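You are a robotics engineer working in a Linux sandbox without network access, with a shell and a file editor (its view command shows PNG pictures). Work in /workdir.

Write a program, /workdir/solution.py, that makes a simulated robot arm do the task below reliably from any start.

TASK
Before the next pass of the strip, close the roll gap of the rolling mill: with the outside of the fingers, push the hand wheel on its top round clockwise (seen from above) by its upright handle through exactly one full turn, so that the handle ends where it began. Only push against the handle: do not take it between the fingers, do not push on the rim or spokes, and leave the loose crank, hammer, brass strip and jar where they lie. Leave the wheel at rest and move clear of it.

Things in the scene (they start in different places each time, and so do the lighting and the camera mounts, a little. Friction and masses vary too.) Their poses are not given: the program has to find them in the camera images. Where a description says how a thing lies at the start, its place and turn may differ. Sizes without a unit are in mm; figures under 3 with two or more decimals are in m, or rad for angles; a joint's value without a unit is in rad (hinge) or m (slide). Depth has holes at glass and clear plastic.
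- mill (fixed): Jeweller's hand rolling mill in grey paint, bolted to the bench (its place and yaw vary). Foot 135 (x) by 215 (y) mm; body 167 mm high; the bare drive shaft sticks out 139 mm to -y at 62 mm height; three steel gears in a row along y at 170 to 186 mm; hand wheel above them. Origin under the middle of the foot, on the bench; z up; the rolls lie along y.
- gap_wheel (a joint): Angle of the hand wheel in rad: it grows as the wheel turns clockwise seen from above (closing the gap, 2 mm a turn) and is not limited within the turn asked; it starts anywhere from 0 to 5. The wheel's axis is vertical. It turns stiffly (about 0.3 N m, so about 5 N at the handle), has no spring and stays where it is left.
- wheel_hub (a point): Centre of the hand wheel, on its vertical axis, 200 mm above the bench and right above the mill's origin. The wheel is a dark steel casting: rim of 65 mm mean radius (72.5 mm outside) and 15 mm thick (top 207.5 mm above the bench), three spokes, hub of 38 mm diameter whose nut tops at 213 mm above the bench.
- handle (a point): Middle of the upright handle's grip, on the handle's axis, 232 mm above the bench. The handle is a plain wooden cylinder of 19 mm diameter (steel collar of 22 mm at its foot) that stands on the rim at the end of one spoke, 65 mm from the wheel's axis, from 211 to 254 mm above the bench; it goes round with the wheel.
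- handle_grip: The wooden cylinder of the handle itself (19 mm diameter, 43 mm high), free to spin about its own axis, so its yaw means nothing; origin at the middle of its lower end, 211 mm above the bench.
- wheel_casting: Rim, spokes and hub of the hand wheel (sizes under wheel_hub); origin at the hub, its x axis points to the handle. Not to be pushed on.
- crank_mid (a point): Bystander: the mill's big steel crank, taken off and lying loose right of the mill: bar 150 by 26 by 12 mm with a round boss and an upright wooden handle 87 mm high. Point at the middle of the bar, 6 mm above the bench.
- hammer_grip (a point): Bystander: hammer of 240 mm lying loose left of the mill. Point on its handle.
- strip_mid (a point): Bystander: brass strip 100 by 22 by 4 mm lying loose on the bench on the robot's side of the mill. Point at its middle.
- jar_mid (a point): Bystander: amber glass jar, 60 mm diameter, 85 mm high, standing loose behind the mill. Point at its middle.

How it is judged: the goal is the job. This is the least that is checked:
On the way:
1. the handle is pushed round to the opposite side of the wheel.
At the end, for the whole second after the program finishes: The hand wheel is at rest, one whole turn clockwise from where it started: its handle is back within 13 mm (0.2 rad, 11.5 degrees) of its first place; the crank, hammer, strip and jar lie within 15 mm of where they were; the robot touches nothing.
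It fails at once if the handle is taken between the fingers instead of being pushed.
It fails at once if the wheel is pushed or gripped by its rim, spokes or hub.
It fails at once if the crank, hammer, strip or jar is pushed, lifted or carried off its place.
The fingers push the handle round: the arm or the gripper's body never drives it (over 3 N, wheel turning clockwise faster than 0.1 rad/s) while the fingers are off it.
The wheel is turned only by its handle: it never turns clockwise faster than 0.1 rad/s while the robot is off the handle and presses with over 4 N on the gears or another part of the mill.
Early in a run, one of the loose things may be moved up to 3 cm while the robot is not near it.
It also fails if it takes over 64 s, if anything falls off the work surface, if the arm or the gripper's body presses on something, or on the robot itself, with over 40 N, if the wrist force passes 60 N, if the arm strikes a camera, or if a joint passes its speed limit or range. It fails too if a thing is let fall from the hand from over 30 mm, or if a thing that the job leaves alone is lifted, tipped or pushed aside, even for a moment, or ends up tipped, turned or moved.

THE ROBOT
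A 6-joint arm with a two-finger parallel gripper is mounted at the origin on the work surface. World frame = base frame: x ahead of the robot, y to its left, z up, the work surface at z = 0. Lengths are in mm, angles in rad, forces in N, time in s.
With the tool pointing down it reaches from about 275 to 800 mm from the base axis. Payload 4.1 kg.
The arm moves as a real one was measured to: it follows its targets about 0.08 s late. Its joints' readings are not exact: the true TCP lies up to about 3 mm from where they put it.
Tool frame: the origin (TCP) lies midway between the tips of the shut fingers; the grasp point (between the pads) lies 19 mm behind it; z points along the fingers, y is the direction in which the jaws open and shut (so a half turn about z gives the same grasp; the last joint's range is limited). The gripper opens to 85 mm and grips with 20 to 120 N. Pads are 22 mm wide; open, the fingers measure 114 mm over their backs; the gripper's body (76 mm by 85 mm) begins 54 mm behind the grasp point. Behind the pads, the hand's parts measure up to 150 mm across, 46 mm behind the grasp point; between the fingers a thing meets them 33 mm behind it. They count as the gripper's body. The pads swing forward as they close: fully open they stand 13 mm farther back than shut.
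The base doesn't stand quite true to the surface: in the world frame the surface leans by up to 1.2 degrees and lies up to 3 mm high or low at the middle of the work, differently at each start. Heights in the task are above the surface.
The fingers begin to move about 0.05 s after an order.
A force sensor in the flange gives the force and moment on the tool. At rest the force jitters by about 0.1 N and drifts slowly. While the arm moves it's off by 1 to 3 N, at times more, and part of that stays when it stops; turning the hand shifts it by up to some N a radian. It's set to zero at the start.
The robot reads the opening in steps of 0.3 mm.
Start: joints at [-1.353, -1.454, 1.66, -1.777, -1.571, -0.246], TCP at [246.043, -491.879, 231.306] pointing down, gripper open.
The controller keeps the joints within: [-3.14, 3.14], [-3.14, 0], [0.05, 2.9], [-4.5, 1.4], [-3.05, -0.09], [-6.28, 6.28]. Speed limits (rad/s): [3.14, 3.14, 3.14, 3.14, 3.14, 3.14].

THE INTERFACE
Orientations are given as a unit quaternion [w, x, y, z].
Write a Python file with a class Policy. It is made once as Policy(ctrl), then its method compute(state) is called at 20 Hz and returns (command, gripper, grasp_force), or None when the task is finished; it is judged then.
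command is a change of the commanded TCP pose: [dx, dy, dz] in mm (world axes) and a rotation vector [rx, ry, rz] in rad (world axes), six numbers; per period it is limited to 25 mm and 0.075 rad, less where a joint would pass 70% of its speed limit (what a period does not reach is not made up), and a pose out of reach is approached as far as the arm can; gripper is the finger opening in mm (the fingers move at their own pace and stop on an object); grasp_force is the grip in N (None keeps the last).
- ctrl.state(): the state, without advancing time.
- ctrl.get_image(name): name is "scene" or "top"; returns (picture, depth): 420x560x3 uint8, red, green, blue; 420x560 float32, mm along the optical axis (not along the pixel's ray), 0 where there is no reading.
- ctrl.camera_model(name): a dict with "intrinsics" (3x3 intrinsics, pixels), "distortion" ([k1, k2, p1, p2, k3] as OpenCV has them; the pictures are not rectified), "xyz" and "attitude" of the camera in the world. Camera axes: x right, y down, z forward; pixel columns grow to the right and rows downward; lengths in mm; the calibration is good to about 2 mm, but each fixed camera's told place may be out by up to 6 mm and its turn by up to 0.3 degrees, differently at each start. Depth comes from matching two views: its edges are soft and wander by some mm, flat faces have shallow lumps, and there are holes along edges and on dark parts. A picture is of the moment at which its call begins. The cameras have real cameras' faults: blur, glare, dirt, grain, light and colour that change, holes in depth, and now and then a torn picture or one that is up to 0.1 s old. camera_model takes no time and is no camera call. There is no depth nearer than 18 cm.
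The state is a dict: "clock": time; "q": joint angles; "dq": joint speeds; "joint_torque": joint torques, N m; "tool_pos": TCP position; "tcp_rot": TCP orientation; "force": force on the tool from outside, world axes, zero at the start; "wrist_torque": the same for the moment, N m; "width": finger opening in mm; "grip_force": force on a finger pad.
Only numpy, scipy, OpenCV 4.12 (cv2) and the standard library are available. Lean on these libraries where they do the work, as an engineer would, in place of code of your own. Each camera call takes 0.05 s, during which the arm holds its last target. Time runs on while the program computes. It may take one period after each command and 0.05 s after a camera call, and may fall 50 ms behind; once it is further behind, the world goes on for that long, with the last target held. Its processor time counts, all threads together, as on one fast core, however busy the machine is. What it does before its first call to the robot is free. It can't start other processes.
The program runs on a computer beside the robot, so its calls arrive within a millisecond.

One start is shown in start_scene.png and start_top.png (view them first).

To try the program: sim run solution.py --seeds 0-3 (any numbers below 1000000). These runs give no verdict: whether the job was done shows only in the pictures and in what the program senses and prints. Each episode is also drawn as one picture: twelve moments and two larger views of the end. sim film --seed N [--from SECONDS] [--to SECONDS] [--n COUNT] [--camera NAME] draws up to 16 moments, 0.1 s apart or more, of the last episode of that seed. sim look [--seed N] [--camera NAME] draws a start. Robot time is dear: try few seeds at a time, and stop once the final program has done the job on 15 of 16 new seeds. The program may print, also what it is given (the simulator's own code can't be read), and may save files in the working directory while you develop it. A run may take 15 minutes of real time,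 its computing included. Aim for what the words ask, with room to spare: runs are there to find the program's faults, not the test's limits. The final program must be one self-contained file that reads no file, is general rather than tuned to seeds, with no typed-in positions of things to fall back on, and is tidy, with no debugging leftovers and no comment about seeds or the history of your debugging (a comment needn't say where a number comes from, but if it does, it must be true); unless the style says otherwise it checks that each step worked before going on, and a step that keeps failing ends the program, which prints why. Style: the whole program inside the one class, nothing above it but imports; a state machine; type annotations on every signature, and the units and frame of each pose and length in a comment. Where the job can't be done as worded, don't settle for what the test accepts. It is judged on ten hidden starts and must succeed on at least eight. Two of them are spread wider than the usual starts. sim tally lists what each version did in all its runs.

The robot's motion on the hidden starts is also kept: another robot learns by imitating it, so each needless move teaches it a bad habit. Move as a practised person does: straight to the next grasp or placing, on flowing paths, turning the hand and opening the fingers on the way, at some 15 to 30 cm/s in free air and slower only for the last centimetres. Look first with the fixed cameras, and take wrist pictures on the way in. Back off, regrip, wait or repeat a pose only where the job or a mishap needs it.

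View /workdir/start_scene.png

View /workdir/start_top.png

```bash
cd /workdir; ls -la; sim --help; sim run --help; sim look --help; sim film --help; nproc; python3 -c "import numpy, scipy, cv2; print(numpy.__version__, scipy.__version__, cv2.__version__)"; python3 -c "import matplotlib"
```

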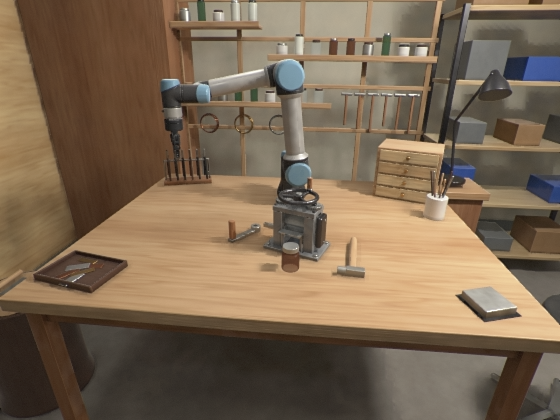

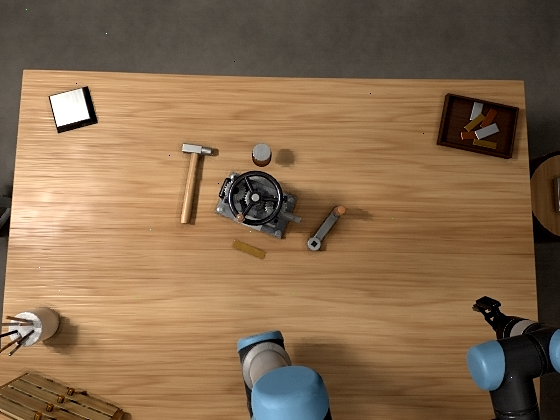

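```text
total 612
drwxr-xr-x  3 agent agent   4096 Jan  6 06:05 .
drwxr-xr-x 23 root  root    4096 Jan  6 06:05 ..
drwxr-xr-x  2 agent agent   4096 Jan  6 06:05 pics
-rw-r--r--  1 agent agent 283416 Jan  1  1970 start_scene.png
-rw-r--r--  1 agent agent 327306 Jan  1  1970 start_top.png
usage: sim [-h] {run,look,film,tally} ...

positional arguments:
  {run,look,film,tally}

options:
  -h, --help            show this help message and exit
usage: sim run [-h] [--seeds SEEDS] [--film] program

positional arguments:
  program

options:
  -h, --help     show this help message and exit
  --seeds SEEDS
  --film
usage: sim look [-h] [--seed SEED] [--camera CAMERA]

options:
  -h, --help       show this help message and exit
  --seed SEED
  --camera CAMERA
usage: sim film [-h] [--seed SEED] [--from START] [--to STOP] [--n N]
                [--camera CAMERA]

options:
  -h, --help       show this help message and exit
  --seed SEED
  --from START
  --to STOP
  --n N
  --camera CAMERA
4
2.3.5 1.16.1 4.12.0
Traceback (most recent call last):
  File "<string>", line 1, in <module>
    import matplotlib
ModuleNotFoundError: No module named 'matplotlib'
```

```bash
cd /workdir; mkdir -p data; cat > cap.py <<'E'
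import numpy as np, pickle, time, os
class Policy:
    def __init__(s, ctrl):
        s.c=ctrl
    def compute(s, st):
        d={'st':st}
        for n in ('top','scene'):
            d[n]=[s.c.get_image(n) for _ in range(3)]
            d[n+'_m']=s.c.camera_model(n)
        k=len(os.listdir('data'))
        pickle.dump(d,open(f'data/c{k:03d}.pkl','wb'))
        if k==0: print(st, d['top_m'], d['scene_m'])
        print(k)
        return None
E
time sim run cap.py --seeds 0-7; ls data pics
```

```text
seed 0: ran (1.6 s)
  peaks (forces smoothed over 0.04 s; joint_speed as a share of its limit): {'wrist_N': 0.01, 'joint_speed': 0.0}
  printed:
    3
seed 1: ran (1.6 s)
  peaks (forces smoothed over 0.04 s; joint_speed as a share of its limit): {'wrist_N': 0.02, 'joint_speed': 0.0}
  printed:
    2
seed 2: ran (1.6 s)
  peaks (forces smoothed over 0.04 s; joint_speed as a share of its limit): {'wrist_N': 0.03, 'joint_speed': 0.0}
  printed:
    {'clock': 0.0, 'q': array([-1.353096, -1.4535  ,  1.660008, -1.777296, -1.5708  , -0.246096]), 'dq': array([-0.00054884, -0.00074996,  0.00082978,  0.00033606,  0.00040146,
           -0.00047693]), 'joint_torque': array([-3.37019182e-01, -2.74327060e+01, -2.27478780e+01, -2.58758848e+00,
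           -1.77082567e-02, -3.40685564e-02]), 'tool_pos': array([ 246.04367594, -491.87369815,  231.30185795]), 'tcp_rot': array([-1.70536092e-06,  8.50689899e-01, -5.25667857e-01, -4.21885427e-06]), 'force': array([0., 0., 0.]), 'wrist_torque': array([-0.00014718,  0.00139282,  0.00105032]), 'grip_force': 0.0, 'width': 85.428} {'intrinsics': array([[424.375 ,   0.    , 271.625 ],
           [  0.    , 424.375 , 191.5625],
           [  0.    ,   0.    ,   1.    ]]), 'distortion': array([ 0.16, -0.22,  0.  ,  0.  ,  0.  ]), 'xyz': array([ 397.60669317,   26.5188909 , 1306.20194044]), 'attitude': array([-0.05090356,  0.71035685, -0.69947117,  0.0595152 ])} {'intrinsics': array([[343.35875,   0.     , 282.20375],
           [  0.     , 342.92125, 209.5175 ],
           [  0.     ,   0.     ,   1.     ]]), 'distortion': array([-5.412e-02,  6.110e-02, -9.800e-04, -9.000e-05, -2.060e-02]), 'xyz': array([1688.38077582,   90.9034234 ,  646.24447371]), 'attitude': array([-0.3668307 ,  0.5762339 ,  0.61295003, -0.39709192])}
    0
seed 3: ran (1.6 s)
  peaks (forces smoothed over 0.04 s; joint_speed as a share of its limit): {'wrist_N': 0.02, 'joint_speed': 0.0}
  printed:
    1
seed 4: ran (1.6 s)
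  peaks (forces smoothed over 0.04 s; joint_speed as a share of its limit): {'wrist_N': 0.02, 'joint_speed': 0.0}
  printed:
    6
seed 5: ran (1.6 s)
  peaks (forces smoothed over 0.04 s; joint_speed as a share of its limit): {'wrist_N': 0.02, 'joint_speed': 0.0}
  printed:
    5
seed 6: ran (1.6 s)
  peaks (forces smoothed over 0.04 s; joint_speed as a share of its limit): {'wrist_N': 0.02, 'joint_speed': 0.0}
  printed:
    7
seed 7: ran (1.6 s)
  peaks (forces smoothed over 0.04 s; joint_speed as a share of its limit): {'wrist_N': 0.02, 'joint_speed': 0.0}
  printed:
    4
8 run
data:
c000.pkl
c001.pkl
c002.pkl
c003.pkl
c004.pkl
c005.pkl
c006.pkl
c007.pkl

pics:

real	0m35.766s
user	0m0.051s
sys	0m0.019s
```

```bash
cd /workdir; cat > view.py <<'E'
import numpy as np, pickle, cv2, glob
from scipy.spatial.transform import Rotation as R
def cloud(dep,m):
    h,w=dep.shape
    u,v=np.meshgrid(np.arange(w),np.arange(h))
    n=cv2.undistortPoints(np.stack([u,v],-1).reshape(-1,1,2).astype(np.float32),m['intrinsics'],m['distortion']).reshape(h,w,2)
    p=np.dstack([n*dep[...,None],dep])
    Rm=R.from_quat(m['attitude'],scalar_first=True).as_matrix()
    return p@Rm.T+m['xyz']
def proj(P,m):
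    Rm=R.from_quat(m['attitude'],scalar_first=True).as_matrix()
    pc=(np.atleast_2d(P)-m['xyz'])@Rm
    return cv2.projectPoints(pc,np.zeros(3),np.zeros(3),m['intrinsics'],m['distortion'])[0].reshape(-1,2)
if __name__=='__main__':
  rows=[]
  for f in sorted(glob.glob('data/c*.pkl')):
    d=pickle.load(open(f,'rb'))
    P=cloud(d['top'][0][1],d['top_m'])
    ok=(d['top'][0][1]>0)&(P[...,2]>150)&(P[...,2]<270)&(P[...,0]>330)&(P[...,0]<900)&(abs(P[...,1])<300)
    c=np.median(P[ok],0); print(f,c,ok.sum(),d['top_m']['xyz'],d['scene_m']['xyz'])
    row=[]
    for n in('top','scene'):
        im,dep=d[n][0]; P=cloud(dep,d[n+'_m'])
        u,v=proj(c,d[n+'_m'])[0].astype(int); r=42
        z=cv2.applyColorMap(np.clip((P[...,2]-130)*255/140,0,255).astype(np.uint8),cv2.COLORMAP_TURBO); z[dep==0]=0
        for a,it in((im[...,::-1],cv2.INTER_CUBIC),(z,cv2.INTER_NEAREST)):
            row.append(cv2.resize(a[v-r:v+r,u-r:u+r],None,fx=4.5,fy=4.5,interpolation=it))
    rows.append(np.hstack(row))
  cv2.imwrite('v0.png',np.vstack(rows[:4]));cv2.imwrite('v1.png',np.vstack(rows[4:8]))
E
python3 view.py
```

View /workdir/v0.png

View /workdir/v1.png

```text
data/c000.pkl [508.85265051  38.17666229 184.61744406] 2235 [ 397.60669317   26.5188909  1306.20194044] [1688.38077582   90.9034234   646.24447371]
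data/c001.pkl [623.48866795 -61.05910573 189.68929442] 2415 [ 389.32180667   20.33762689 1302.46899748] [1676.91381186   80.64285429  663.30449943]
data/c002.pkl [518.23869654  65.78693965 185.25288552] 2407 [ 412.36731523   29.12486943 1304.59753147] [1684.20366874   72.93681452  599.2216462 ]
data/c003.pkl [ 607.71594578 -111.91960899  187.52936387] 2360 [ 408.72466958    2.83545587 1283.44573611] [1671.57783721   86.34811923  659.17355468]
data/c004.pkl [463.71301417 117.45447608 187.82829604] 2379 [ 375.5252158    -2.61217441 1285.32858533] [1659.73792144   66.36982807  629.51669789]
data/c005.pkl [635.03950315 179.64755818 186.46036201] 2482 [ 401.20648426   17.32416198 1292.25416177] [1677.9099998    70.44990953  641.6247459 ]
data/c006.pkl [596.8772286    5.47460137 188.76395868] 2245 [ 407.20549958   19.20867898 1310.34953202] [1694.94722579  111.7377174   632.35740202]
data/c007.pkl [634.16306119 -31.75991233 188.50819166] 2357 [ 446.39195407    9.02676365 1299.65152858] [1682.16880191   85.64978447  635.54478634]
```

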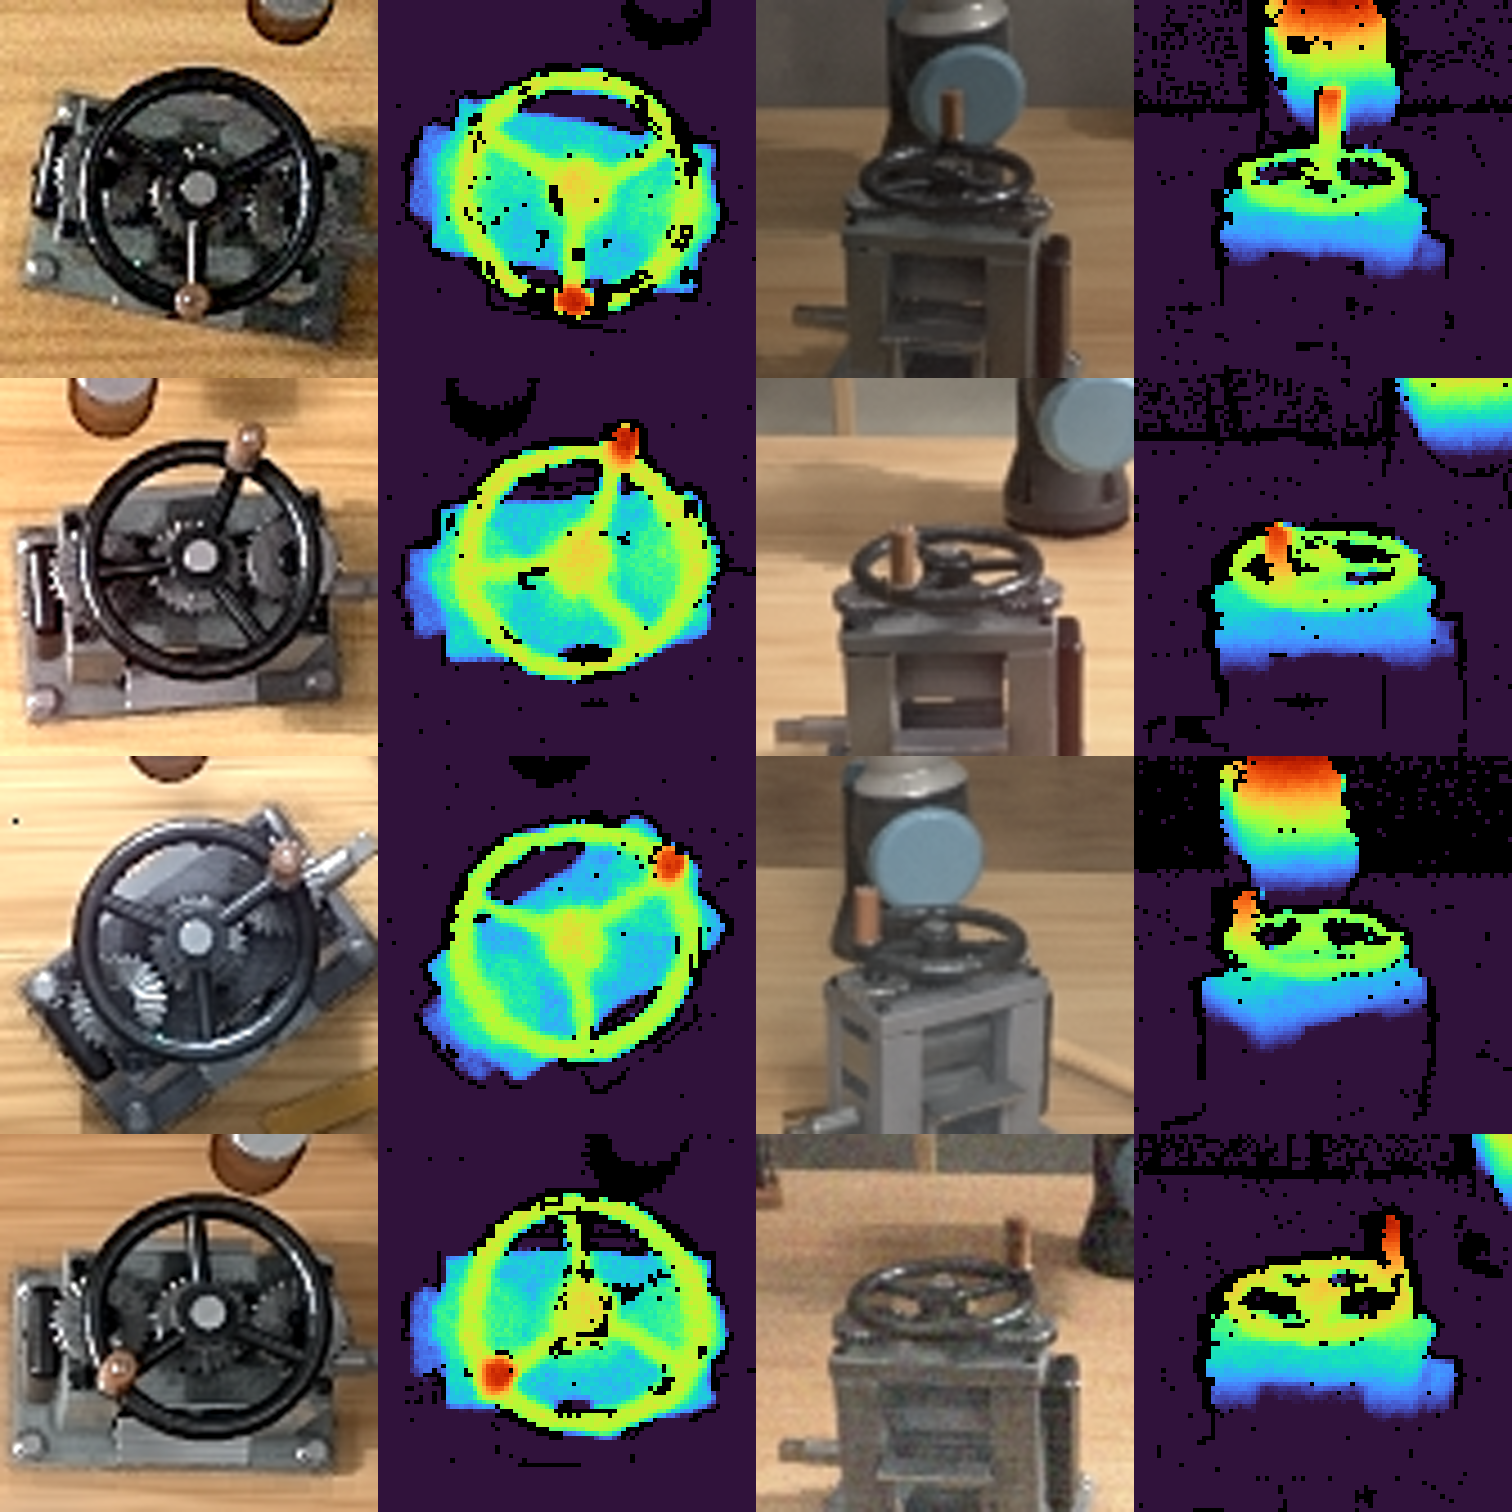

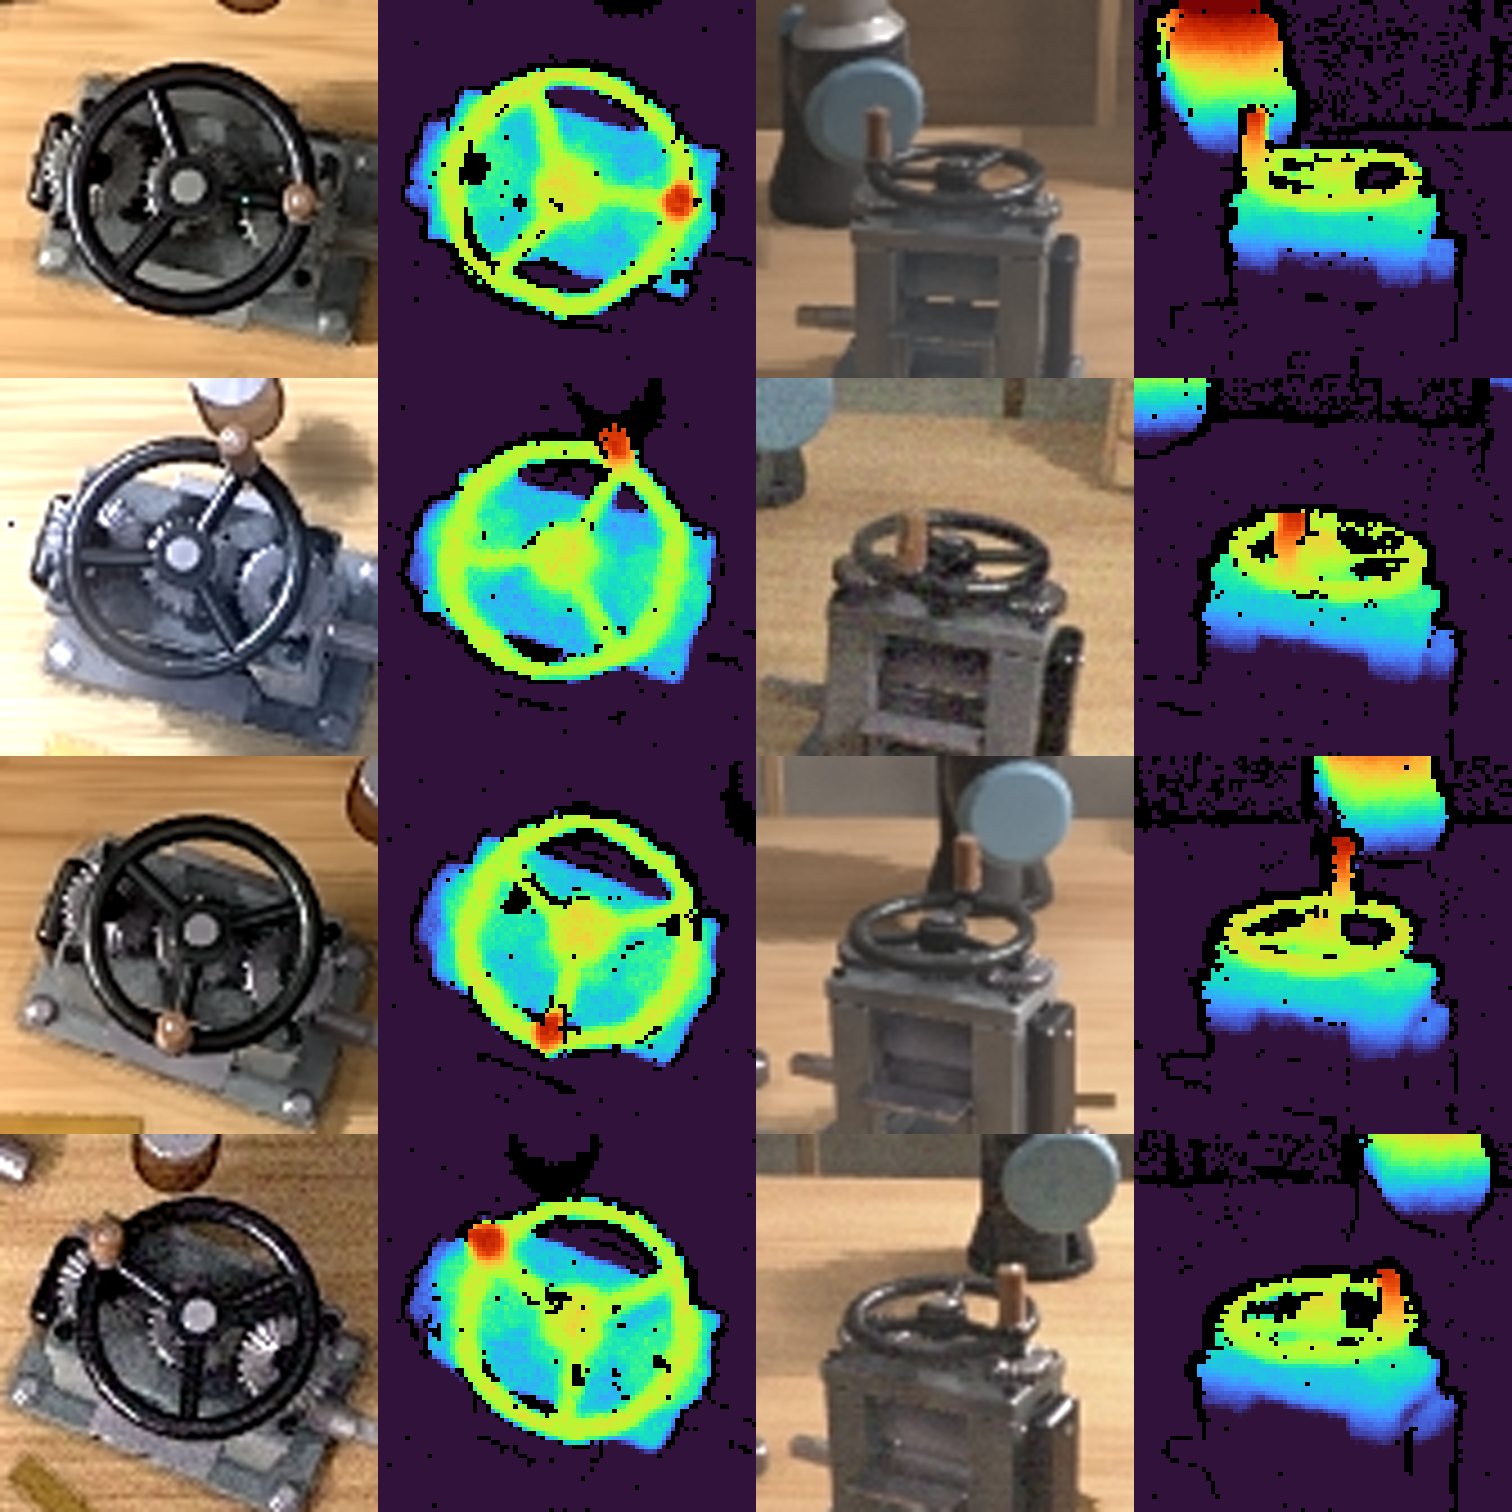

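```bash
cd /workdir; cat > fit.py <<'E'
from view import *
from scipy.optimize import least_squares
import time
np.set_printoptions(precision=1,suppress=True,linewidth=200)
def plane(P):
    s=P[(P[:,0]>250)&(P[:,0]<850)&(abs(P[:,1])<400)&(abs(P[:,2])<30)][::5]
    A=np.c_[s[:,:2],np.ones(len(s))]; k=np.ones(len(s),bool)
    for t in (10,5,4,4):
        c=np.linalg.lstsq(A[k],s[k,2],rcond=None)[0]; k=abs(A@c-s[:,2])<t
    return c
for f in sorted(glob.glob('data/c*.pkl')):
    d=pickle.load(open(f,'rb')); print(f)
    for n in('top','scene'):
      for im,dep in d[n]:
        P=cloud(dep,d[n+'_m'])[dep>0]
        c=plane(P); h=P[:,2]-P[:,:2]@c[:2]-c[2]
        w=(P[:,0]>330)&(P[:,0]<900)&(abs(P[:,1])<300)
        s=P[w&(h>194)&(h<215)]
        x=np.median(s[:,:2],0)
        for it in range(3):
            r=np.linalg.norm(s[:,:2]-x,axis=1); q=s[abs(r-65)<(25,14,12)[it]]
            x=least_squares(lambda x:np.linalg.norm(q[:,:2]-x,axis=1)-65,x,loss='soft_l1',f_scale=4).x
        r=np.linalg.norm(P[:,:2]-x,axis=1)
        k=(abs(r-65)<20)&(h>228)&(h<270); H=P[k]
        hx=H[:,:2].mean(0)-x
        print(' ',n.ljust(5),'hub',x,'bench z %.1f'%(c@[*x,1]),'tilt',np.degrees(c[:2]).round(2).tolist(),'rim h %.1f'%np.median(h[abs(r-65)<4]),'n',len(q),'r %.1f'%np.linalg.norm(q[:,:2]-x,axis=1).mean(),'handle',k.sum(),hx,'r %.1f a %.1f top %.1f'%(np.hypot(*hx),np.degrees(np.arctan2(hx[1],hx[0])),np.percentile(h[k],90)))
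E
python3 fit.py
```

```text
data/c000.pkl
  top   hub [509.4  34.4] bench z 2.5 tilt [0.31, 0.8] rim h 204.5 n 498 r 64.6 handle 37 [-65.1   1. ] r 65.1 a 179.1 top 254.0
  top   hub [509.5  34.2] bench z 2.4 tilt [0.32, 0.79] rim h 204.3 n 611 r 64.2 handle 36 [-65.5   0.3] r 65.5 a 179.7 top 253.8
  top   hub [509.8  34.6] bench z 2.4 tilt [0.32, 0.81] rim h 205.2 n 595 r 64.8 handle 46 [-65.4   1.5] r 65.4 a 178.7 top 254.5
  scene hub [506.7  36.1] bench z -4.8 tilt [0.15, 1.1] rim h 88.8 n 191 r 64.9 handle 24 [-63.7  -0. ] r 63.7 a -180.0 top 249.8
  scene hub [505.   37.4] bench z -4.4 tilt [0.16, 1.13] rim h 108.9 n 189 r 63.9 handle 23 [-65.7  -1.9] r 65.8 a -178.3 top 249.0
  scene hub [504.   36.9] bench z -4.5 tilt [0.13, 1.16] rim h 85.6 n 185 r 64.0 handle 23 [-63.4  -0.8] r 63.4 a -179.2 top 247.8
data/c001.pkl
  top   hub [626.7 -63.2] bench z 4.0 tilt [1.16, 0.1] rim h 201.4 n 650 r 64.4 handle 38 [ 58.1 -22.6] r 62.4 a -21.3 top 253.7
  top   hub [626.5 -63.6] bench z 3.8 tilt [1.11, 0.13] rim h 203.5 n 650 r 64.2 handle 40 [ 59.8 -22.9] r 64.1 a -20.9 top 253.0
  top   hub [626.2 -63.4] bench z 3.8 tilt [1.14, 0.11] rim h 201.9 n 594 r 64.3 handle 39 [ 60.1 -22.4] r 64.1 a -20.4 top 253.8
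  scene hub [634.8 -60.1] bench z -3.5 tilt [1.15, 0.23] rim h 129.4 n 258 r 63.9 handle 40 [ 56.8 -26.1] r 62.5 a -24.7 top 250.2
  scene hub [633.4 -60.3] bench z -3.5 tilt [1.16, 0.24] rim h 122.1 n 225 r 64.0 handle 39 [ 56.1 -26.2] r 61.9 a -25.0 top 250.7
  scene hub [634.2 -60.7] bench z -3.8 tilt [1.18, 0.23] rim h 113.6 n 236 r 64.1 handle 38 [ 57.6 -25.2] r 62.9 a -23.6 top 250.0
data/c002.pkl
  top   hub [523.3  64.5] bench z -3.0 tilt [-1.05, 0.22] rim h 205.3 n 672 r 64.5 handle 39 [ 36.7 -55. ] r 66.2 a -56.3 top 254.0
  top   hub [523.6  64. ] bench z -3.0 tilt [-1.06, 0.19] rim h 205.7 n 671 r 64.2 handle 35 [ 38.4 -54. ] r 66.3 a -54.5 top 253.7
  top   hub [522.7  64.5] bench z -2.9 tilt [-1.06, 0.19] rim h 205.3 n 683 r 64.8 handle 34 [ 39.1 -54.5] r 67.1 a -54.4 top 256.1
  scene hub [531.4  55.3] bench z -5.3 tilt [-0.98, 0.1] rim h 104.0 n 208 r 64.6 handle 29 [ 34.7 -53.3] r 63.6 a -56.9 top 248.2
  scene hub [530.8  53.6] bench z -5.2 tilt [-1.0, 0.13] rim h 92.2 n 208 r 64.5 handle 26 [ 32.6 -52.3] r 61.7 a -58.0 top 246.9
  scene hub [531.5  53.7] bench z -5.4 tilt [-0.93, 0.11] rim h 90.7 n 218 r 64.8 handle 25 [ 38.5 -52.1] r 64.8 a -53.6 top 251.7
data/c003.pkl
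  top   hub [ 612.8 -116.1] bench z 0.6 tilt [-0.07, 0.7] rim h 204.0 n 662 r 64.5 handle 47 [-41.   52.1] r 66.3 a 128.2 top 253.8
  top   hub [ 612.3 -115.9] bench z 0.6 tilt [-0.05, 0.72] rim h 204.4 n 683 r 64.4 handle 47 [-39.2  52.5] r 65.5 a 126.8 top 255.3
  top   hub [ 612.5 -115.2] bench z 0.7 tilt [-0.1, 0.72] rim h 204.1 n 650 r 64.3 handle 48 [-41.1  51.5] r 65.9 a 128.6 top 255.0
  scene hub [ 608.8 -117. ] bench z 7.4 tilt [-0.24, 0.85] rim h 87.6 n 272 r 64.2 handle 27 [-40.1  48.7] r 63.1 a 129.5 top 248.0
  scene hub [ 608.4 -116.7] bench z 7.5 tilt [-0.27, 0.81] rim h 104.2 n 277 r 63.9 handle 29 [-36.2  48.9] r 60.8 a 126.5 top 249.3
  scene hub [ 610.2 -117.1] bench z 7.3 tilt [-0.19, 0.84] rim h 96.6 n 277 r 63.1 handle 26 [-38.4  49.6] r 62.8 a 127.8 top 249.7
data/c004.pkl
  top   hub [464.2 117.4] bench z 0.8 tilt [0.74, 0.87] rim h 205.8 n 640 r 64.0 handle 45 [ -8.5 -65.3] r 65.9 a -97.4 top 253.6
  top   hub [464.4 116.3] bench z 1.0 tilt [0.7, 0.9] rim h 205.1 n 640 r 64.3 handle 50 [ -9.4 -64.8] r 65.5 a -98.3 top 256.0
  top   hub [465.3 116.1] bench z 1.0 tilt [0.71, 0.9] rim h 205.5 n 691 r 64.3 handle 50 [ -9.7 -64.7] r 65.4 a -98.5 top 254.7
  scene hub [472.1 122.6] bench z 6.1 tilt [0.35, 0.98] rim h 101.1 n 200 r 64.2 handle 23 [-15.8 -65.3] r 67.2 a -103.6 top 247.4
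  scene hub [471.6 121.2] bench z 6.0 tilt [0.33, 0.96] rim h 112.6 n 201 r 64.4 handle 24 [-13.8 -64.5] r 66.0 a -102.1 top 246.4
  scene hub [471.7 122.4] bench z 6.3 tilt [0.26, 1.01] rim h 100.0 n 204 r 64.4 handle 21 [-15.2 -65.4] r 67.2 a -103.1 top 248.6
data/c005.pkl
  top   hub [637.6 180.6] bench z -1.5 tilt [-0.04, 1.01] rim h 204.1 n 719 r 64.5 handle 45 [ 55.7 -36. ] r 66.3 a -32.9 top 254.6
  top   hub [637.7 181.2] bench z -1.5 tilt [-0.03, 1.0] rim h 203.9 n 671 r 64.7 handle 45 [ 55.7 -35.6] r 66.1 a -32.6 top 257.3
  top   hub [638.  180.5] bench z -1.6 tilt [-0.02, 0.99] rim h 204.4 n 677 r 64.9 handle 43 [ 54.7 -34.6] r 64.7 a -32.3 top 256.4
  scene hub [644.1 177.3] bench z 2.8 tilt [-0.21, 0.91] rim h 104.8 n 272 r 64.1 handle 43 [ 52.1 -33.2] r 61.8 a -32.5 top 250.5
  scene hub [644.2 176. ] bench z 3.0 tilt [-0.24, 0.93] rim h 99.7 n 273 r 64.3 handle 39 [ 53.3 -33.5] r 62.9 a -32.2 top 248.5
  scene hub [644.2 175.9] bench z 3.0 tilt [-0.19, 0.96] rim h 96.9 n 276 r 64.1 handle 37 [ 56.5 -32.9] r 65.4 a -30.2 top 251.2
data/c006.pkl
  top   hub [602.7   2.8] bench z 1.4 tilt [-0.76, -0.25] rim h 204.2 n 651 r 64.7 handle 37 [-62.8  16.5] r 65.0 a 165.3 top 254.9
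  top   hub [602.3   3.2] bench z 1.3 tilt [-0.77, -0.23] rim h 204.2 n 667 r 64.7 handle 46 [-62.6  15.2] r 64.4 a 166.3 top 254.6
  top   hub [603.    3.8] bench z 1.1 tilt [-0.78, -0.24] rim h 204.5 n 615 r 64.0 handle 38 [-62.   14.4] r 63.6 a 166.9 top 254.3
  scene hub [611.7   1. ] bench z 8.1 tilt [-0.88, -0.18] rim h 90.4 n 269 r 63.9 handle 28 [-64.   14.1] r 65.5 a 167.6 top 250.6
  scene hub [611.5   2.2] bench z 8.0 tilt [-0.8, -0.16] rim h 102.6 n 278 r 64.2 handle 26 [-63.1  13.3] r 64.5 a 168.1 top 250.7
  scene hub [611.   2.] bench z 7.9 tilt [-0.8, -0.12] rim h 88.5 n 264 r 63.9 handle 25 [-59.4  13.2] r 60.9 a 167.5 top 251.3
data/c007.pkl
  top   hub [637.7 -34.6] bench z 0.3 tilt [-0.75, -0.08] rim h 205.1 n 648 r 64.2 handle 56 [35.9 51.8] r 63.1 a 55.3 top 256.3
  top   hub [638.3 -34.9] bench z 0.3 tilt [-0.78, -0.05] rim h 204.8 n 578 r 64.3 handle 49 [35.7 52. ] r 63.0 a 55.5 top 256.0
  top   hub [637.5 -34.8] bench z 0.4 tilt [-0.77, -0.07] rim h 205.3 n 588 r 64.6 handle 49 [36.5 52.1] r 63.6 a 55.0 top 254.5
  scene hub [647.7 -32.6] bench z 1.5 tilt [-0.77, 0.19] rim h 120.9 n 267 r 64.5 handle 36 [36.4 52.1] r 63.6 a 55.1 top 251.0
  scene hub [647.  -32.7] bench z 1.6 tilt [-0.76, 0.18] rim h 114.8 n 269 r 64.4 handle 39 [38.1 51.5] r 64.0 a 53.5 top 250.6
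  scene hub [646.9 -33. ] bench z 1.5 tilt [-0.8, 0.2] rim h 114.4 n 276 r 64.6 handle 40 [35.8 52.8] r 63.7 a 55.9 top 250.3
```

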